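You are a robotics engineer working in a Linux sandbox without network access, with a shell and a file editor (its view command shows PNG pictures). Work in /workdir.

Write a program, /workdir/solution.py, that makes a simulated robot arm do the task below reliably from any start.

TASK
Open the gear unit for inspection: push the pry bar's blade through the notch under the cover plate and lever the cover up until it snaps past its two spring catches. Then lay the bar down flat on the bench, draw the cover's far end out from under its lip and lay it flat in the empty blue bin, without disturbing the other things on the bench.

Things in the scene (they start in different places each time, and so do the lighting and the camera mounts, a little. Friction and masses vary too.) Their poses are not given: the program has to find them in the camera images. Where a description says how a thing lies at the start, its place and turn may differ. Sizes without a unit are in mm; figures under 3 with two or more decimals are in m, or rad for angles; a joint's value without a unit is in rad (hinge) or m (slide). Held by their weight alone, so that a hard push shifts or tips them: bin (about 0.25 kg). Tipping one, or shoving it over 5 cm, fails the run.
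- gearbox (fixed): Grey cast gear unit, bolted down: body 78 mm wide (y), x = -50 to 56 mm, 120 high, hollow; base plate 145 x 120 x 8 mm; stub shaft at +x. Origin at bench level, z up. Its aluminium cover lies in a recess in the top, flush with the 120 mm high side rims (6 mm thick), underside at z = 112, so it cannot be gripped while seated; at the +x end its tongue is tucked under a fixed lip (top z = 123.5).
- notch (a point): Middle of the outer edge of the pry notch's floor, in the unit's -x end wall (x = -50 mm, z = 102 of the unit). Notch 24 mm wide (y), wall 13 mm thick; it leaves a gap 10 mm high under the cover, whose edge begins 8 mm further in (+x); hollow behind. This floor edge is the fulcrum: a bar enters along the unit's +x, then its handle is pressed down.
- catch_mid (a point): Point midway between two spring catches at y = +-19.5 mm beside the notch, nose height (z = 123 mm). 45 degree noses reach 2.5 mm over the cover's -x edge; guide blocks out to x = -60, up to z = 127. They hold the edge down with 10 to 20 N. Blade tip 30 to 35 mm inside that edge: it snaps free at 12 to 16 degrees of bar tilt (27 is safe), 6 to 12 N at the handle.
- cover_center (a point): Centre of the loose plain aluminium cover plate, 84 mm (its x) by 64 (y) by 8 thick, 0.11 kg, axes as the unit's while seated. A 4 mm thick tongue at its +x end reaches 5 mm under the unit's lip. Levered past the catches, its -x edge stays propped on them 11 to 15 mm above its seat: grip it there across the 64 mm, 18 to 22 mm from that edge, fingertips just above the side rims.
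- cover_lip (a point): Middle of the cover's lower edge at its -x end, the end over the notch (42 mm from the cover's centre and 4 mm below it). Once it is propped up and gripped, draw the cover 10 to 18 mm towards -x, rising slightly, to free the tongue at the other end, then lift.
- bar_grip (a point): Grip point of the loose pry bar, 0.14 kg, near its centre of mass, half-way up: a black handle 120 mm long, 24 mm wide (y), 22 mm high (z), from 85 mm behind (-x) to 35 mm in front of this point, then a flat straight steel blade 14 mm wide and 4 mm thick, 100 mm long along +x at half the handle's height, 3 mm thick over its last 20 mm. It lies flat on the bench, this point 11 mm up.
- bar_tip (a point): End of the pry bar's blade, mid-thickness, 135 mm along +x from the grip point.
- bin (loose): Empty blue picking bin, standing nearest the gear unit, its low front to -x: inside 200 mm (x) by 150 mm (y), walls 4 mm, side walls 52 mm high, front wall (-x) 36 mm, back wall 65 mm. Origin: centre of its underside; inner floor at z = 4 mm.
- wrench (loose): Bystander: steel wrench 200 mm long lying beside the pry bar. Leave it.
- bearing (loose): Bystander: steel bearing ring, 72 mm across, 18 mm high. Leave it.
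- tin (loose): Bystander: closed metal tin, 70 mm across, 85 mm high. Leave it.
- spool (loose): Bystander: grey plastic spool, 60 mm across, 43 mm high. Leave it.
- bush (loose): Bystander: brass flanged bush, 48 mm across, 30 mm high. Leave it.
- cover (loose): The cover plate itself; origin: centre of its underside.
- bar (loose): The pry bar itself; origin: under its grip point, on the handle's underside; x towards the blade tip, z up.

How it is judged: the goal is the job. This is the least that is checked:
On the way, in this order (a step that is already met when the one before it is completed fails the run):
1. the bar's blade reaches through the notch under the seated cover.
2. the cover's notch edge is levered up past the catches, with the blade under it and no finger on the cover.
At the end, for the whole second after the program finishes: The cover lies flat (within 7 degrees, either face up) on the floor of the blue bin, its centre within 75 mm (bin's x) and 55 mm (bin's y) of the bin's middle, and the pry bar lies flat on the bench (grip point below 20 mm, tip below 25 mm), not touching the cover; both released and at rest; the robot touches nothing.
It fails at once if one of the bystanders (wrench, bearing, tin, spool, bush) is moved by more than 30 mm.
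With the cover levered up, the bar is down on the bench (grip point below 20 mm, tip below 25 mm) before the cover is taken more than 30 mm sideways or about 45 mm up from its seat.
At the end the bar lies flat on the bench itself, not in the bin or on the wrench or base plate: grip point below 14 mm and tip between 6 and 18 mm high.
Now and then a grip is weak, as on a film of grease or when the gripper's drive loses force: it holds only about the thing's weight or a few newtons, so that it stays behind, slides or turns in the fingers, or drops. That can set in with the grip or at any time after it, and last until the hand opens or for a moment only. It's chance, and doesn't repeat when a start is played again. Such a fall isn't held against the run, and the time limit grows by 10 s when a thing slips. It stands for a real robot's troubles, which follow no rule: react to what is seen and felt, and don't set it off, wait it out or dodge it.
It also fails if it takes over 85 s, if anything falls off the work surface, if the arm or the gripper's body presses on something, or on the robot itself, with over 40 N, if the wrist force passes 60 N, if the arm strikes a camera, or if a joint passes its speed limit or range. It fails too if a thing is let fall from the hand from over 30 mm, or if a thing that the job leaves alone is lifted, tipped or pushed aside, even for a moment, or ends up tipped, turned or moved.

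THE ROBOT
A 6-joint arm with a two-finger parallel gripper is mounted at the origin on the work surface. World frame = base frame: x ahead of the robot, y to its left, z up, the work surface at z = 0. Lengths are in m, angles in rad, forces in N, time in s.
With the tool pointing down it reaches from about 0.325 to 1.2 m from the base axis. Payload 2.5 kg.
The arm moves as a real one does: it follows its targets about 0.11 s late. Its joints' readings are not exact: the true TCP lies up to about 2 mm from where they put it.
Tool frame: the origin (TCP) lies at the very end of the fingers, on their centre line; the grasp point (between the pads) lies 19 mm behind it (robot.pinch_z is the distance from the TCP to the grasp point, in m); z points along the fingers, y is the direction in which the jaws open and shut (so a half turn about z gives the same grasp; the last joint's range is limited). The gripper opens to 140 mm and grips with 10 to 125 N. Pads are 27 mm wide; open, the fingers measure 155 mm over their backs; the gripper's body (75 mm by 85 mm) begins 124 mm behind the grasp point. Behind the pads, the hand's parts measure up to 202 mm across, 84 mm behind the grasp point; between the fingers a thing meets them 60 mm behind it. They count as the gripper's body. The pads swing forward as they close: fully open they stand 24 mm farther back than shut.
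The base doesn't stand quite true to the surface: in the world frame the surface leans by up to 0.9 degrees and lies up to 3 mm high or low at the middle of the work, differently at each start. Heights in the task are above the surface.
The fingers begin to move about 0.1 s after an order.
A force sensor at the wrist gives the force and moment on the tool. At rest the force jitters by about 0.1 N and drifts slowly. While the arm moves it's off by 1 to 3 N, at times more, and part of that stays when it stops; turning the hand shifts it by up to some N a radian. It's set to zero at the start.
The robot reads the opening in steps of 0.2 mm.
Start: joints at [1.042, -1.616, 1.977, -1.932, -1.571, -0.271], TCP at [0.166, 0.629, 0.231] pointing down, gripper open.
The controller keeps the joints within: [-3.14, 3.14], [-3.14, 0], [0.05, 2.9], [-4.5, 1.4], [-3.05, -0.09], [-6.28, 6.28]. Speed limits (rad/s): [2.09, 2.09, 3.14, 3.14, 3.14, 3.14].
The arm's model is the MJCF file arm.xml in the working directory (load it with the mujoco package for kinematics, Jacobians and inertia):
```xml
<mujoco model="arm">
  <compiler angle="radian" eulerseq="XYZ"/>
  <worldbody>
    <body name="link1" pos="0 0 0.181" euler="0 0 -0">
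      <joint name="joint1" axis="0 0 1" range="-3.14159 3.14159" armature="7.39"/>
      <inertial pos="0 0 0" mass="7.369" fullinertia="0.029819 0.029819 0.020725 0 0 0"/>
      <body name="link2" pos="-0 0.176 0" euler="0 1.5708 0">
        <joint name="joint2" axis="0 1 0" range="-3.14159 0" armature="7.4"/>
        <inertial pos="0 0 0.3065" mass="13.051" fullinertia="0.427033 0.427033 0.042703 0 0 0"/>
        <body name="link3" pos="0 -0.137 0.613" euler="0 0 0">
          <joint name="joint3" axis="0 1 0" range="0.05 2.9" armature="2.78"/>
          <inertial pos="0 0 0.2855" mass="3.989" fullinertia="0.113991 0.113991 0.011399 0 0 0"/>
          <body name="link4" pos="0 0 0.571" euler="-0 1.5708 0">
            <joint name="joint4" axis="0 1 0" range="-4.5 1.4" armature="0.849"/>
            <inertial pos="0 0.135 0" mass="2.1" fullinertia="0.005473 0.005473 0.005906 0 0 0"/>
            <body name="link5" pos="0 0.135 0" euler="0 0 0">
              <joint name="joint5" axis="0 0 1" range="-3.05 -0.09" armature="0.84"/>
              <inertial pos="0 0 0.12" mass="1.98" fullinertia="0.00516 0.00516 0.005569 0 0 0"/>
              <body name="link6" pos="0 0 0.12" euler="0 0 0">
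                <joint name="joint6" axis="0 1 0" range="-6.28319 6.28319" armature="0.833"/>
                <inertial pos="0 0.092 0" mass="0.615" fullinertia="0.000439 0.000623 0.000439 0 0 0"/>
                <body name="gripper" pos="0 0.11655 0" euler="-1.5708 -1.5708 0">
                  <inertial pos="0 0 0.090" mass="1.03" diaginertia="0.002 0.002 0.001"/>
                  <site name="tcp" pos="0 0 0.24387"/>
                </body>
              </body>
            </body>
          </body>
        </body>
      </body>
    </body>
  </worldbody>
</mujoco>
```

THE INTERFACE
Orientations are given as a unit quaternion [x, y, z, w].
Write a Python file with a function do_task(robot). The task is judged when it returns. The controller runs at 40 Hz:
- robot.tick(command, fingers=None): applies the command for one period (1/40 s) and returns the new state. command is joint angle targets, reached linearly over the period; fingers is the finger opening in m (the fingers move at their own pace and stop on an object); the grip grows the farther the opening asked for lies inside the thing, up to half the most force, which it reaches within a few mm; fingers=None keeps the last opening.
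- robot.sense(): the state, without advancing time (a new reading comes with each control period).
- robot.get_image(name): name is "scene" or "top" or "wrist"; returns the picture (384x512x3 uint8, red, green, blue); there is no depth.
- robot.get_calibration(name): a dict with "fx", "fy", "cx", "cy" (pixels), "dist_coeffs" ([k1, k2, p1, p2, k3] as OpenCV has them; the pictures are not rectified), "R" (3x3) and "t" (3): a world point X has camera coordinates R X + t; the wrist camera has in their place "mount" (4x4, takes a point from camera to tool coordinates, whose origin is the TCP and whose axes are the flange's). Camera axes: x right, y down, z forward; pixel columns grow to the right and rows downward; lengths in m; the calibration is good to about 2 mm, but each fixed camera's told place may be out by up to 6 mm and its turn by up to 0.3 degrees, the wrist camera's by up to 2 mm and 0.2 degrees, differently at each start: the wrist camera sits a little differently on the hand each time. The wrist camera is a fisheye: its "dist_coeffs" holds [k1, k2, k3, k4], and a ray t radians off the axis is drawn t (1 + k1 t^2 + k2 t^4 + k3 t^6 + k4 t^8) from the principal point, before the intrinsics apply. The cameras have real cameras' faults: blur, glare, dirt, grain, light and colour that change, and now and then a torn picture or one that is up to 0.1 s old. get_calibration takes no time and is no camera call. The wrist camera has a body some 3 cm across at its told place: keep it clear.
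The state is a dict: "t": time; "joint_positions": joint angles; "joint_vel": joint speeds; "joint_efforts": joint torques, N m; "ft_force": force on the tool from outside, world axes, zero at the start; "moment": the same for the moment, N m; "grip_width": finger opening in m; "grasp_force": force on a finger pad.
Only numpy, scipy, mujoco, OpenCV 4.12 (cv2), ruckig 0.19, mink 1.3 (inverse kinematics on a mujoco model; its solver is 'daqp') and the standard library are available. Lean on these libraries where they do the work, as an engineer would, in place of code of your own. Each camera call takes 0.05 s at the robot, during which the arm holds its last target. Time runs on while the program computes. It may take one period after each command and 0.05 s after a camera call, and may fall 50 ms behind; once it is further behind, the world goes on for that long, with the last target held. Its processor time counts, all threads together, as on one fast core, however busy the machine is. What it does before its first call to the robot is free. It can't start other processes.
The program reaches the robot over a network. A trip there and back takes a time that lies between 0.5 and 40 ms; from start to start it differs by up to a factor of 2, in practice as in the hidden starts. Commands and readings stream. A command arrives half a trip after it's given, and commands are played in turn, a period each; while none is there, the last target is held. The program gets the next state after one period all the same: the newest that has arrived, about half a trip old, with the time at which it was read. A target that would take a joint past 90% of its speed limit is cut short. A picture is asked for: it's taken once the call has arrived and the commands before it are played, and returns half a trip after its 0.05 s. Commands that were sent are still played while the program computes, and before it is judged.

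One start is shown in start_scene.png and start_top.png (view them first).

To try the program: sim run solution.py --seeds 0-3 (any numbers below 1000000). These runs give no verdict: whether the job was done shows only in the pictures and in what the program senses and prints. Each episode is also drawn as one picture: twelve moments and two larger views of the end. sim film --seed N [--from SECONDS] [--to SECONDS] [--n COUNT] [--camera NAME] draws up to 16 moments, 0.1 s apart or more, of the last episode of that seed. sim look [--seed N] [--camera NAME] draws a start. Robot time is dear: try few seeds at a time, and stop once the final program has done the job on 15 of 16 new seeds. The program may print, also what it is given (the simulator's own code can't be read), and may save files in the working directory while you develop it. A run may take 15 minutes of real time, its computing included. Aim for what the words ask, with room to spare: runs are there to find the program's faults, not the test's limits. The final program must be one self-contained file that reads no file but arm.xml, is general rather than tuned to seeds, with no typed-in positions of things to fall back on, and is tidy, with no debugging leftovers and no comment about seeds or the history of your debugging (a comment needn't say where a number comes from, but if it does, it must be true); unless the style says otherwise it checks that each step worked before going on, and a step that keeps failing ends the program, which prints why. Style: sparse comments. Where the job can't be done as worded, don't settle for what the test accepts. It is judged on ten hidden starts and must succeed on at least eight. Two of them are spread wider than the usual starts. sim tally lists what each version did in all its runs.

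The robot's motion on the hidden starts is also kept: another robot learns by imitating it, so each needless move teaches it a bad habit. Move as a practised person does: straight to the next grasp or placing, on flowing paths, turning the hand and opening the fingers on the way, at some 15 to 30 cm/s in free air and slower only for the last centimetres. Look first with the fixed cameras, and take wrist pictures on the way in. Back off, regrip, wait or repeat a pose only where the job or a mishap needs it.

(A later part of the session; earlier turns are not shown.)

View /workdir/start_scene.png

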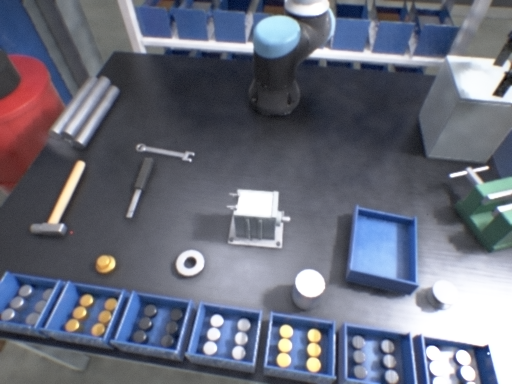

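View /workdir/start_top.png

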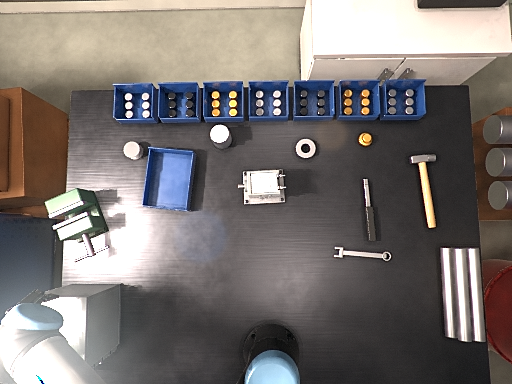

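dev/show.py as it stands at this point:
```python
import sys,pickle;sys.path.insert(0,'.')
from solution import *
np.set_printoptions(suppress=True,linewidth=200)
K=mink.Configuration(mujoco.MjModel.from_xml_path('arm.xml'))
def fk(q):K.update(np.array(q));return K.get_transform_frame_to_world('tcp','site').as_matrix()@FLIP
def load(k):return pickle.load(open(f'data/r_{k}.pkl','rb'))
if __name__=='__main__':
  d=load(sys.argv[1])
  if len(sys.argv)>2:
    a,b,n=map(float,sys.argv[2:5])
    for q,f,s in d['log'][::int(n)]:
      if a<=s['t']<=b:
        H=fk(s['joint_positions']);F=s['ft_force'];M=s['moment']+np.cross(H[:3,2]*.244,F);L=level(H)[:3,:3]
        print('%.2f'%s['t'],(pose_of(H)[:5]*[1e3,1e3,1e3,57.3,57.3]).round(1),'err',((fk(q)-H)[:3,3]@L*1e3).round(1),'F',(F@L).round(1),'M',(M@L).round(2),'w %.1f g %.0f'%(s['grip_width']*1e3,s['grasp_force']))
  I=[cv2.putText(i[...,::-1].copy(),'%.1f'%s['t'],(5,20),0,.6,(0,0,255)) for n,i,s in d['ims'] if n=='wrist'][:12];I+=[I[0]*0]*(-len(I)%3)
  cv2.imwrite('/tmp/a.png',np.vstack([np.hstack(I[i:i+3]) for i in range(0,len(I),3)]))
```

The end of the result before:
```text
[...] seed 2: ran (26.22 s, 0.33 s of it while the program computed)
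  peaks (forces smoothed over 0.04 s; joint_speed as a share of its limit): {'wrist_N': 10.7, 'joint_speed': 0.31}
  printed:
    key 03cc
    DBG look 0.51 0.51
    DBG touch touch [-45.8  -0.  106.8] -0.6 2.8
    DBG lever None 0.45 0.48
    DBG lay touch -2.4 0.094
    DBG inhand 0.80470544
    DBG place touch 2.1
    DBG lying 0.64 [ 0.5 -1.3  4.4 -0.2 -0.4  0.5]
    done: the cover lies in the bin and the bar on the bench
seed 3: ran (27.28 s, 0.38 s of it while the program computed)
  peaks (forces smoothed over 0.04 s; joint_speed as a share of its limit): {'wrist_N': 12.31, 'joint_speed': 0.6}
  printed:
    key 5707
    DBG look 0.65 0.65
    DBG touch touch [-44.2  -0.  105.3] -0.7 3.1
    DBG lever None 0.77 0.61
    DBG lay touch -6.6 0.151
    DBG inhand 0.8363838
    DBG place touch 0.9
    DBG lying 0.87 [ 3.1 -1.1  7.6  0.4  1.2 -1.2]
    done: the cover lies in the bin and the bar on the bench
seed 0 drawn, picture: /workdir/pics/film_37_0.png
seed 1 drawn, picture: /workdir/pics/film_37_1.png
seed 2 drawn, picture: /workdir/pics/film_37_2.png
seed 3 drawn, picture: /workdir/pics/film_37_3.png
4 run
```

```bash
cd /workdir; python dev/show.py 899e 29.8 32 2; cp /tmp/a.png /tmp/b.png; python dev/show.py 07cf 8.5 16 3
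```

View /tmp/b.png

View /tmp/a.png

```text
29.82 [459.9  49.2 195.6 119.1   0. ] err [  0.4  -7.7 -13.3] F [2.4 0.4 0.2] M [-0.04  0.55  0.01] w 75.0 g 0
29.87 [462.2  50.7 190.9 123.9   0. ] err [ -0.2  -7.7 -13.3] F [ 1.   1.5 -0.8] M [-0.3   0.21 -0.02] w 75.0 g 0
29.92 [464.5  52.1 186.3 128.8   0. ] err [ -0.9  -7.6 -13.1] F [ 1.3  0.1 -1.2] M [ 0.04  0.28 -0.02] w 75.0 g 0
29.97 [466.8  53.5 181.6 133.7   0. ] err [ -1.5  -7.2 -12.7] F [ 1.  -0.2 -0.9] M [ 0.11  0.22 -0.01] w 75.0 g 0
30.02 [469.   54.9 177.  138.5  -0. ] err [ -1.9  -6.5 -11.7] F [ 1.1  1.6 -0.9] M [-0.36  0.24 -0.  ] w 75.0 g 0
30.07 [471.2  56.3 172.7 143.   -0. ] err [ -2.1  -5.6 -10.3] F [1.  1.5 0.3] M [-0.33  0.22 -0.01] w 75.0 g 0
30.12 [473.1  57.5 168.7 147.2  -0. ] err [-2.1 -4.5 -8.5] F [1.6 2.4 1.6] M [-0.55  0.33  0.  ] w 75.0 g 0
30.17 [474.7  58.6 165.2 150.7  -0. ] err [-1.9 -3.4 -6.7] F [0.7 1.8 0.6] M [-0.42  0.16  0.01] w 75.0 g 0
30.22 [476.1  59.4 162.4 153.7  -0. ] err [-1.5 -2.4 -5.9] F [ 1.3  2.  -0.4] M [-0.46  0.31  0.  ] w 75.0 g 0
30.27 [477.1  60.1 160.2 155.9  -0. ] err [-1.  -1.4 -6.7] F [ 1.3  0.6 -0.3] M [-0.1   0.27 -0.  ] w 75.0 g 0
30.32 [477.9  60.5 158.1 157.4  -0. ] err [-0.6 -0.8 -8.8] F [1.4 1.6 0.4] M [-0.37  0.29  0.01] w 75.0 g 0
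30.37 [478.4  60.7 155.7 158.3   0. ] err [ -0.2  -0.3 -11.3] F [ 1.3  1.6 -0.1] M [-0.34  0.29 -0.01] w 75.0 g 0
30.42 [478.7  60.9 152.4 158.7   0. ] err [  0.1  -0.1 -13. ] F [0.8 2.  0.7] M [-0.43  0.15 -0.01] w 75.0 g 0
30.47 [478.8  60.9 148.2 158.9   0. ] err [  0.1  -0.  -13.8] F [1.3 1.9 0.1] M [-0.4   0.26 -0.  ] w 75.0 g 0
30.52 [478.8  60.9 143.5 159.    0. ] err [  0.1   0.  -14. ] F [1.6 2.3 0.7] M [-0.48  0.33 -0.01] w 75.0 g 0
30.57 [478.8  61.  138.6 159.1   0. ] err [  0.1   0.  -12.9] F [1.3 2.9 0.4] M [-0.66  0.27 -0.  ] w 75.0 g 0
30.62 [478.8  61.  133.7 159.1   0. ] err [  0.1   0.  -10.4] F [ 2.   2.6 -0.6] M [-0.57  0.45 -0.01] w 75.0 g 0
30.67 [478.7  61.  129.3 159.1  -0. ] err [-0.  -0.  -6.9] F [ 2.   2.2 -0.1] M [-0.47  0.46 -0.  ] w 75.0 g 0
30.72 [478.6  61.  126.  159.1  -0. ] err [-0.2 -0.  -3.6] F [ 2.8  1.8 -1.2] M [-0.36  0.62 -0.  ] w 75.0 g 0
30.77 [478.5  61.  123.9 159.1  -0. ] err [-0.2 -0.  -1.5] F [ 2.6  1.6 -0.4] M [-0.31  0.55 -0.01] w 75.0 g 0
30.82 [478.5  61.  122.9 159.1  -0. ] err [-0.2 -0.  -0.5] F [1.5 1.9 0.1] M [-0.39  0.31 -0.02] w 75.0 g 0
30.87 [478.6  61.  122.5 159.1  -0. ] err [-0.1 -0.  -0.1] F [1.6 1.8 0.4] M [-0.37  0.35 -0.02] w 75.0 g 0
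30.92 [478.6  61.  122.4 159.1  -0. ] err [-0.1 -0.  -0. ] F [1.6 2.  0.4] M [-0.4   0.33 -0.01] w 75.0 g 0
30.97 [478.7  61.  122.4 159.1  -0. ] err [-0. -0.  0.] F [1.7 1.8 0.3] M [-0.38  0.35 -0.02] w 74.0 g 0
31.02 [478.7  60.8 122.4 159.1   0. ] err [ 0.  -0.2 -0. ] F [ 5.6 29.2 17.2] M [ 3.29 -0.    0.14] w 63.2 g 16
8.50 [584.5 -66.5 168.3  53.3  -8.2] err [30.8 -9.8  3.8] F [-0.5  0.4 -2.5] M [-0.08  0.24  0.01] w 21.0 g 62
8.57 [598.2 -56.6 170.3  60.6  -8.9] err [ 29.  -13.4   3.8] F [ 1.  -0.3 -2.6] M [0.11 0.62 0.01] w 21.0 g 62
8.65 [611.9 -46.8 172.3  67.8  -9.6] err [ 25.3 -15.8   3.5] F [-0.   1.1 -1.5] M [-0.26  0.42 -0.03] w 21.0 g 62
8.72 [625.  -37.5 174.2  74.7 -10.3] err [ 19.6 -15.7   2.9] F [-0.1 -0.8 -2.2] M [0.12 0.35 0.04] w 21.0 g 62
8.80 [636.3 -29.4 175.8  80.7 -10.9] err [ 13.2 -13.    2.1] F [-0.3 -1.8 -1.7] M [0.29 0.29 0.09] w 21.0 g 62
8.88 [645.1 -23.1 177.   85.3 -11.3] err [ 7.5 -8.6  1.4] F [-0.1 -1.2 -1.5] M [0.11 0.39 0.04] w 21.0 g 62
8.95 [650.8 -18.9 177.8  88.3 -11.6] err [ 3.3 -4.1  0.7] F [ 0.8 -0.7 -2.2] M [-0.02  0.6   0.02] w 21.0 g 62
9.03 [653.6 -16.8 178.2  89.8 -11.8] err [ 1.1 -1.4  0.3] F [-0.3 -1.  -2. ] M [0.11 0.37 0.03] w 21.0 g 62
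9.10 [654.6 -16.  178.3  90.4 -11.9] err [ 0.3 -0.4  0.2] F [-0.1 -0.6 -1.6] M [0.09 0.47 0.03] w 21.0 g 62
9.27 [654.9 -15.7 178.3  90.6 -11.9] err [-0.  -0.1  0.1] F [ 0.1 -0.4 -1.3] M [0.11 0.55 0.02] w 21.0 g 62
9.34 [654.9 -15.7 178.3  90.6 -11.9] err [-0.5 -0.1 -0.5] F [-0.  -0.2 -1.3] M [0.03 0.52 0.  ] w 21.0 g 62
9.42 [654.9 -15.9 178.2  90.6 -11.8] err [-2.6 -0.2 -3.4] F [ 0.3 -0.1 -1.3] M [ 0.05  0.58 -0.  ] w 21.0 g 62
9.49 [655.1 -16.9 177.   90.6 -11.5] err [-6.5 -0.4 -8.8] F [ 0.5 -0.2 -1.5] M [0.06 0.59 0.02] w 21.0 g 62
9.57 [655.4 -19.8 173.3  90.6 -10.7] err [-10.8  -0.5 -14.8] F [ 0.8 -0.5  0.2] M [0.11 0.69 0.02] w 21.0 g 62
9.64 [655.8 -24.9 166.4  90.5  -9.2] err [-13.7  -0.7 -18.8] F [-0.2  0.2 -1.1] M [-0.02  0.34 -0.01] w 21.0 g 62
9.72 [656.2 -31.9 156.8  90.5  -7.2] err [-14.6  -0.9 -19.8] F [-0.  -0.4 -0.4] M [0.08 0.34 0.02] w 21.0 g 62
9.79 [656.6 -39.5 146.3  90.4  -5. ] err [-13.1  -0.8 -17.6] F [-1.  -0.4  0.4] M [0.08 0.05 0.01] w 21.0 g 62
9.87 [657.  -46.7 136.3  90.3  -2.9] err [ -9.1  -0.8 -12.8] F [ 0.4 -1.3 -1.3] M [0.32 0.25 0.01] w 21.0 g 62
9.94 [657.3 -52.1 128.6  90.2  -1.3] err [-2.6 -0.6 -9.2] F [-0.  -0.3 -2.9] M [ 0.06  0.12 -0.01] w 21.0 g 62
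10.02 [657.5 -54.4 123.1  90.2  -0.4] err [ 3.8 -0.4 -8.6] F [ 0.5 -0.5 -1.9] M [ 0.11  0.24 -0.01] w 21.0 g 62
10.09 [657.7 -53.2 118.6  90.2   0. ] err [ 6.9 -0.1 -8.6] F [-0.  -1.2 -1.3] M [ 0.28  0.08 -0.01] w 21.0 g 62
10.17 [657.7 -49.7 114.   90.2   0.2] err [ 6.  -0.1 -6.5] F [ 0.8 -0.3 -0.4] M [ 0.05  0.2  -0.02] w 21.0 g 62
10.24 [657.6 -46.2 109.9  90.2   0.2] err [ 4.8 -0.2 -3.3] F [ 0.6 -0.4 -1.1] M [ 0.07  0.07 -0.01] w 21.0 g 62
10.32 [657.5 -43.6 107.5  90.2   0.2] err [ 5.7 -0.3 -1.7] F [-0.3 -0.9 -1.6] M [ 0.22 -0.07 -0.01] w 21.0 g 62
10.39 [657.6 -40.8 106.4  90.2   0.2] err [ 6.5 -0.2 -1.4] F [-0.  -0.5 -1.4] M [ 0.11  0.02 -0.  ] w 21.0 g 62
10.47 [657.6 -37.4 105.6  90.2   0.2] err [ 6.8 -0.1 -1.3] F [ 0.2 -0.7 -1.2] M [ 0.16  0.05 -0.01] w 21.0 g 62
10.54 [657.6 -33.8 104.8  90.2   0.2] err [ 6.9 -0.1 -1.3] F [-0.1 -0.  -2.2] M [-0.01 -0.01 -0.  ] w 21.0 g 62
10.62 [657.6 -30.2 104.1  90.2   0.2] err [ 5.4 -0.1 -1. ] F [ 0.2 -1.2 -2. ] M [ 0.28  0.04 -0.02] w 21.0 g 62
10.69 [657.6 -26.9 103.4  90.2   0.2] err [ 2.9 -0.1 -0.8] F [ 0.2 -0.2 -1.6] M [ 0.04 -0.04 -0.02] w 21.0 g 62
10.77 [657.6 -25.1 102.9  90.2   0.2] err [ 1.8 -0.1 -1.2] F [ 0.6 -0.1 -1.5] M [ 0.02  0.11 -0.  ] w 21.0 g 62
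10.84 [657.6 -24.  102.3  90.2   0.2] err [ 1.6 -0.1 -1.4] F [ 0.7 -0.3 -1. ] M [0.06 0.17 0.  ] w 21.0 g 62
10.92 [657.6 -23.1 101.5  90.2   0.2] err [ 1.6 -0.1 -1.5] F [ 0.6 -0.7 -1.2] M [ 0.18  0.14 -0.01] w 21.0 g 62
10.99 [657.6 -22.3 100.6  90.2   0.2] err [ 1.6 -0.1 -1.5] F [ 0.2 -0.7 -1.2] M [ 0.16  0.04 -0.  ] w 21.0 g 62
11.07 [657.6 -21.4  99.8  90.2   0.2] err [ 1.6 -0.1 -1.5] F [ 0.6 -0.1 -1.1] M [ 0.    0.13 -0.02] w 21.0 g 62
11.14 [657.6 -20.6  98.9  90.2   0.2] err [ 1.6 -0.1 -1.5] F [ 0.4 -0.5 -1.8] M [ 0.12  0.1  -0.01] w 21.0 g 62
11.22 [657.6 -19.7  98.1  90.2   0.2] err [ 1.6 -0.1 -1.5] F [ 0.4 -0.4 -1.1] M [ 0.08  0.11 -0.01] w 21.0 g 62
11.29 [657.6 -18.9  97.2  90.2   0.2] err [ 1.6 -0.1 -1.5] F [ 0.1 -0.4 -1.3] M [ 0.09  0.03 -0.01] w 21.0 g 62
11.37 [657.6 -18.   96.4  90.2   0.2] err [ 1.6 -0.1 -1.5] F [ 0.5 -0.9 -1. ] M [ 0.2   0.11 -0.  ] w 21.0 g 62
11.44 [657.6 -17.2  95.5  90.2   0.2] err [ 1.6 -0.1 -1.5] F [-0.3 -0.4 -1.6] M [ 0.07 -0.07 -0.01] w 21.0 g 62
11.52 [657.6 -16.3  94.7  90.2   0.2] err [ 1.6 -0.1 -1.5] F [-0.3 -0.7 -0.3] M [ 0.16 -0.16 -0.01] w 21.0 g 62
11.59 [657.7 -15.5  94.   90.2   0.2] err [ 1.6  0.  -1.6] F [-0.1  0.   1.6] M [ 0.03 -0.26  0.  ] w 21.0 g 62
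11.67 [657.8 -14.7  93.3  90.2   0.2] err [-0.7  0.2  0.8] F [-0.5 -0.3  2.9] M [ 0.05 -0.58 -0.01] w 21.0 g 62
11.74 [657.8 -15.   93.6  90.2   0.2] err [-0.1  0.2  2. ] F [ 0.6 -0.7  2.3] M [ 0.18 -0.57 -0.01] w 21.0 g 62
11.82 [657.7 -15.2  94.5  90.2   0.2] err [0.6 0.2 2.6] F [ 0.3 -0.6 -0.3] M [ 0.06 -0.13 -0.04] w 21.0 g 62
11.89 [657.5 -14.9  95.8  90.2   0.2] err [ 1.8 -0.   1.5] F [ 0.4 -0.3 -1. ] M [ 0.08  0.12 -0.  ] w 21.0 g 62
11.97 [657.5 -14.3  96.8  90.2   0.2] err [ 3.4 -0.   0.5] F [-0.6 -0.9 -1.1] M [ 0.21 -0.11 -0.01] w 21.0 g 62
12.04 [657.4 -12.7  97.1  90.2   0.2] err [ 3.8 -0.   0.2] F [-0.  -0.9 -1.3] M [ 0.2   0.01 -0.01] w 21.0 g 62
12.12 [657.4 -10.7  97.1  90.2   0.2] err [ 4.2 -0.1  0.1] F [ 0.6 -0.7 -1.7] M [0.14 0.14 0.  ] w 21.0 g 62
12.19 [657.4  -8.6  97.1  90.2   0.2] err [ 6.9 -0.1  0.1] F [ 0.4  0.  -1. ] M [-0.01  0.16 -0.  ] w 21.0 g 62
12.27 [657.4  -5.4  97.1  90.2   0.2] err [ 9.  -0.1  0. ] F [ 0.4 -0.4 -1.7] M [ 0.1   0.16 -0.02] w 21.0 g 62
12.34 [657.4  -0.9  97.   90.2   0.2] err [ 9.7 -0.1  0. ] F [-0.5 -1.1 -1.7] M [ 0.26 -0.09 -0.  ] w 21.0 g 62
12.42 [657.4   4.1  97.   90.2   0.2] err [ 9.3 -0.1  0. ] F [-0.1  0.1 -0.3] M [-0.04 -0.03  0.01] w 21.0 g 62
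12.49 [657.3   9.2  96.9  90.2   0.2] err [ 6.3 -0.1 -0.5] F [ 0.8  0.3 -0.6] M [-0.09  0.11  0.  ] w 21.0 g 62
12.57 [657.3  13.2  96.7  90.2   0.1] err [ 2.5 -0.1 -1.7] F [ 1.6 -0.4 -0.7] M [ 0.12  0.21 -0.01] w 21.0 g 62
12.64 [657.3  15.1  96.   90.2  -0.3] err [ 0.8 -0.1 -3.2] F [ 1.5 -0.1 -0.6] M [0.04 0.23 0.  ] w 21.0 g 62
12.72 [657.2  15.8  94.5  90.2  -1.2] err [ 0.3  0.  -4.3] F [ 0.1  0.5 -0.1] M [-0.14  0.01 -0.02] w 21.0 g 62
12.79 [657.2  16.1  92.3  90.1  -2.5] err [ 0.4  0.1 -4.7] F [ 0.   0.1 -0.9] M [-0.08  0.09 -0.01] w 21.0 g 62
12.87 [657.1  16.3  89.7  90.1  -4. ] err [ 0.5  0.1 -4.8] F [ 0.4 -1.  -1.7] M [0.16 0.27 0.02] w 21.0 g 62
12.94 [656.9  16.6  87.1  90.   -5.5] err [ 0.7  0.2 -4.8] F [ 0.9 -1.2 -0.7] M [0.18 0.48 0.04] w 21.0 g 62
13.02 [656.8  16.9  84.5  90.   -7. ] err [ 0.9  0.2 -4.8] F [-0.5  0.1 -1. ] M [-0.16  0.21 -0.01] w 21.0 g 62
13.09 [656.6  17.4  81.9  89.9  -8.6] err [ 1.   0.2 -4.7] F [ 1.7 -0.4 -2.6] M [-0.04  0.92  0.04] w 21.0 g 62
13.17 [656.3  17.9  79.2  89.8 -10.1] err [ 1.1  0.2 -4.6] F [ 1.1 -0.2 -1.8] M [-0.12  0.89  0.03] w 21.0 g 62
13.24 [656.1  18.5  76.7  89.7 -11.6] err [ 1.3  0.2 -4.6] F [ 1.  -1.4 -3.5] M [0.14 1.   0.09] w 21.0 g 62
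13.32 [655.8  19.2  74.1  89.5 -13.2] err [ 1.4  0.2 -4.5] F [ 1.6 -1.1 -4.6] M [0.04 1.3  0.12] w 21.0 g 62
13.39 [655.5  19.9  71.6  89.4 -14.7] err [ 1.5  0.3 -4.4] F [ 1.7  0.3 -2.1] M [-0.26  1.31  0.07] w 21.0 g 62
13.47 [655.4  20.6  69.2  89.2 -16.2] err [ 1.7  0.5 -4.5] F [-0.6 -0.5 -3.5] M [-0.27  1.02  0.01] w 21.0 g 62
13.54 [655.1  21.5  66.7  89.  -17.8] err [ 1.7  0.5 -4.4] F [ 0.1 -0.1 -1.5] M [-0.26  0.8   0.01] w 21.0 g 62
13.62 [654.7  22.4  64.3  88.8 -19.3] err [ 1.5  0.5 -3.7] F [-0.3 -0.  -2.9] M [-0.33  0.86 -0.01] w 21.0 g 62
13.69 [654.3  23.2  62.   88.6 -20.7] err [ 1.1  0.2 -2.2] F [-0.4 -1.  -4.6] M [-0.16  1.09  0.06] w 21.0 g 62
13.77 [654.1  23.8  60.4  88.5 -21.6] err [ 0.6 -0.  -0.8] F [-0.5 -1.5 -4.2] M [-0.11  1.21  0.08] w 21.0 g 62
13.84 [654.   24.1  59.7  88.4 -22.2] err [ 0.3 -0.1 -0. ] F [-0.1 -0.8 -3.7] M [-0.19  1.02  0.09] w 21.0 g 62
13.92 [654.   24.3  59.5  88.4 -22.3] err [ 0.1 -0.1  0.2] F [ 0.3 -0.3 -3. ] M [-0.3   1.14  0.06] w 21.0 g 62
14.08 [654.   24.4  59.5  88.4 -22.4] err [-0.1 -0.2  0.5] F [ 0.3 -0.5 -2.8] M [-0.28  1.15  0.03] w 21.0 g 62
14.16 [654.   24.4  59.5  88.4 -22.3] err [-1.  -0.5  2.5] F [ 0.2 -0.7 -2.7] M [-0.26  1.16  0.05] w 21.0 g 62
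14.23 [654.1  23.9  60.2  88.5 -21.8] err [-2.1 -1.1  5.8] F [-0.9 -0.6 -2.7] M [-0.31  1.01  0.01] w 21.0 g 62
14.31 [654.4  22.8  62.4  88.7 -20.3] err [-2.6 -1.3  8.2] F [-1.  -0.7 -2.7] M [-0.19  0.69  0.03] w 21.0 g 62
14.38 [654.9  21.4  66.2  89.  -18. ] err [-2.6 -1.4  9.2] F [-0.4 -0.1 -1.2] M [-0.3   0.77  0.  ] w 21.0 g 62
14.46 [655.5  19.9  70.8  89.3 -15.3] err [-2.6 -1.1  8.5] F [ 1.7 -0.1 -2.3] M [-0.23  1.04  0.05] w 21.0 g 62
14.53 [656.1  18.6  75.4  89.6 -12.6] err [-5.  -0.7  5.2] F [ 1.8  0.1 -1.6] M [-0.22  0.85  0.03] w 21.0 g 62
14.61 [656.4  16.7  78.8  89.8 -10.6] err [-10.5  -0.3   0.8] F [ 2.6 -0.5 -0.7] M [-0.01  0.85  0.05] w 21.0 g 62
14.68 [656.6  12.4  80.   89.9  -9.7] err [-16.9  -0.1  -2.1] F [ 2.1 -0.4 -0.9] M [-0.04  0.66  0.03] w 21.0 g 62
14.76 [656.6   4.6  79.2  89.9  -9.4] err [-20.9  -0.   -3.3] F [ 2.  -1.  -1.5] M [0.1  0.7  0.07] w 21.0 g 62
14.83 [656.6  -5.9  77.6  89.9  -9.3] err [-22.3  -0.   -3.6] F [ 0.9 -0.5 -1.5] M [-0.01  0.57  0.03] w 21.0 g 62
14.91 [656.5 -17.4  75.7  89.9  -9.2] err [-22.5   0.   -3.6] F [ 0.1 -0.6 -0.7] M [-0.04  0.46  0.05] w 21.0 g 62
14.98 [656.5 -29.2  73.7  89.8  -9.2] err [-21.3   0.2  -3.6] F [-0.5 -0.6 -0.7] M [-0.04  0.33  0.01] w 21.0 g 62
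15.06 [656.4 -40.7  71.8  89.8  -9.2] err [-17.6   1.2  -4.6] F [ 0.6 -0.9 -1. ] M [0.03 0.65 0.05] w 21.0 g 62
15.13 [656.1 -50.7  69.5  89.8  -9.1] err [-13.1   3.6  -7.7] F [-1.1 -0.7 -1.3] M [-0.07  0.29  0.01] w 21.0 g 62
15.21 [654.7 -58.4  66.1  89.8  -8.9] err [-10.3   6.8 -12.2] F [-1.3 -0.5 -2. ] M [-0.13  0.21 -0.  ] w 21.0 g 62
15.28 [651.8 -64.2  60.4  89.8  -8.3] err [ -9.9   9.5 -16.4] F [ 1.  -0.9 -1. ] M [-0.04  0.66  0.04] w 21.0 g 62
15.36 [647.3 -69.5  52.3  89.9  -7.5] err [-10.3  10.8 -18.4] F [-0.7 -1.6 -0.9] M [0.22 0.18 0.05] w 21.0 g 62
15.43 [641.8 -74.9  42.7  89.9  -6.6] err [ -9.8  10.3 -17.6] F [-0.5  0.3 -0. ] M [-0.18  0.22 -0.02] w 21.0 g 62
15.51 [636.1 -80.2  33.1  89.9  -5.7] err [ -7.9   8.1 -13.9] F [ 1.2 -0.6 -1.8] M [0.14 0.57 0.01] w 21.0 g 62
15.58 [631.2 -84.6  24.9  89.8  -4.9] err [-5.   4.8 -8.4] F [-0.4  1.  -3.1] M [-0.16  0.16 -0.03] w 21.0 g 62
15.66 [627.9 -87.5  19.3  89.8  -4.3] err [-2.5  1.8 -3.6] F [ 0.9  0.9 -2.7] M [-0.12  0.45 -0.01] w 21.0 g 62
15.73 [626.4 -89.   16.7  89.8  -4. ] err [-0.9  0.3 -1.9] F [ 1.   0.3 -2.5] M [0.02 0.43 0.01] w 21.0 g 62
15.81 [626.  -89.6  15.5  89.8  -3.9] err [-0.3 -0.1 -1.9] F [ 0.6 -0.4 -1.8] M [0.12 0.35 0.  ] w 21.0 g 62
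15.88 [626.  -89.8  14.5  89.8  -3.9] err [-0.1 -0.1 -2.1] F [ 0.3  0.1 -1.4] M [-0.01  0.27 -0.01] w 21.0 g 62
15.96 [626.  -89.9  13.4  89.8  -3.9] err [-0.1 -0.1 -2.2] F [ 0.3 -0.  -1.1] M [0.02 0.24 0.01] w 21.0 g 62
```

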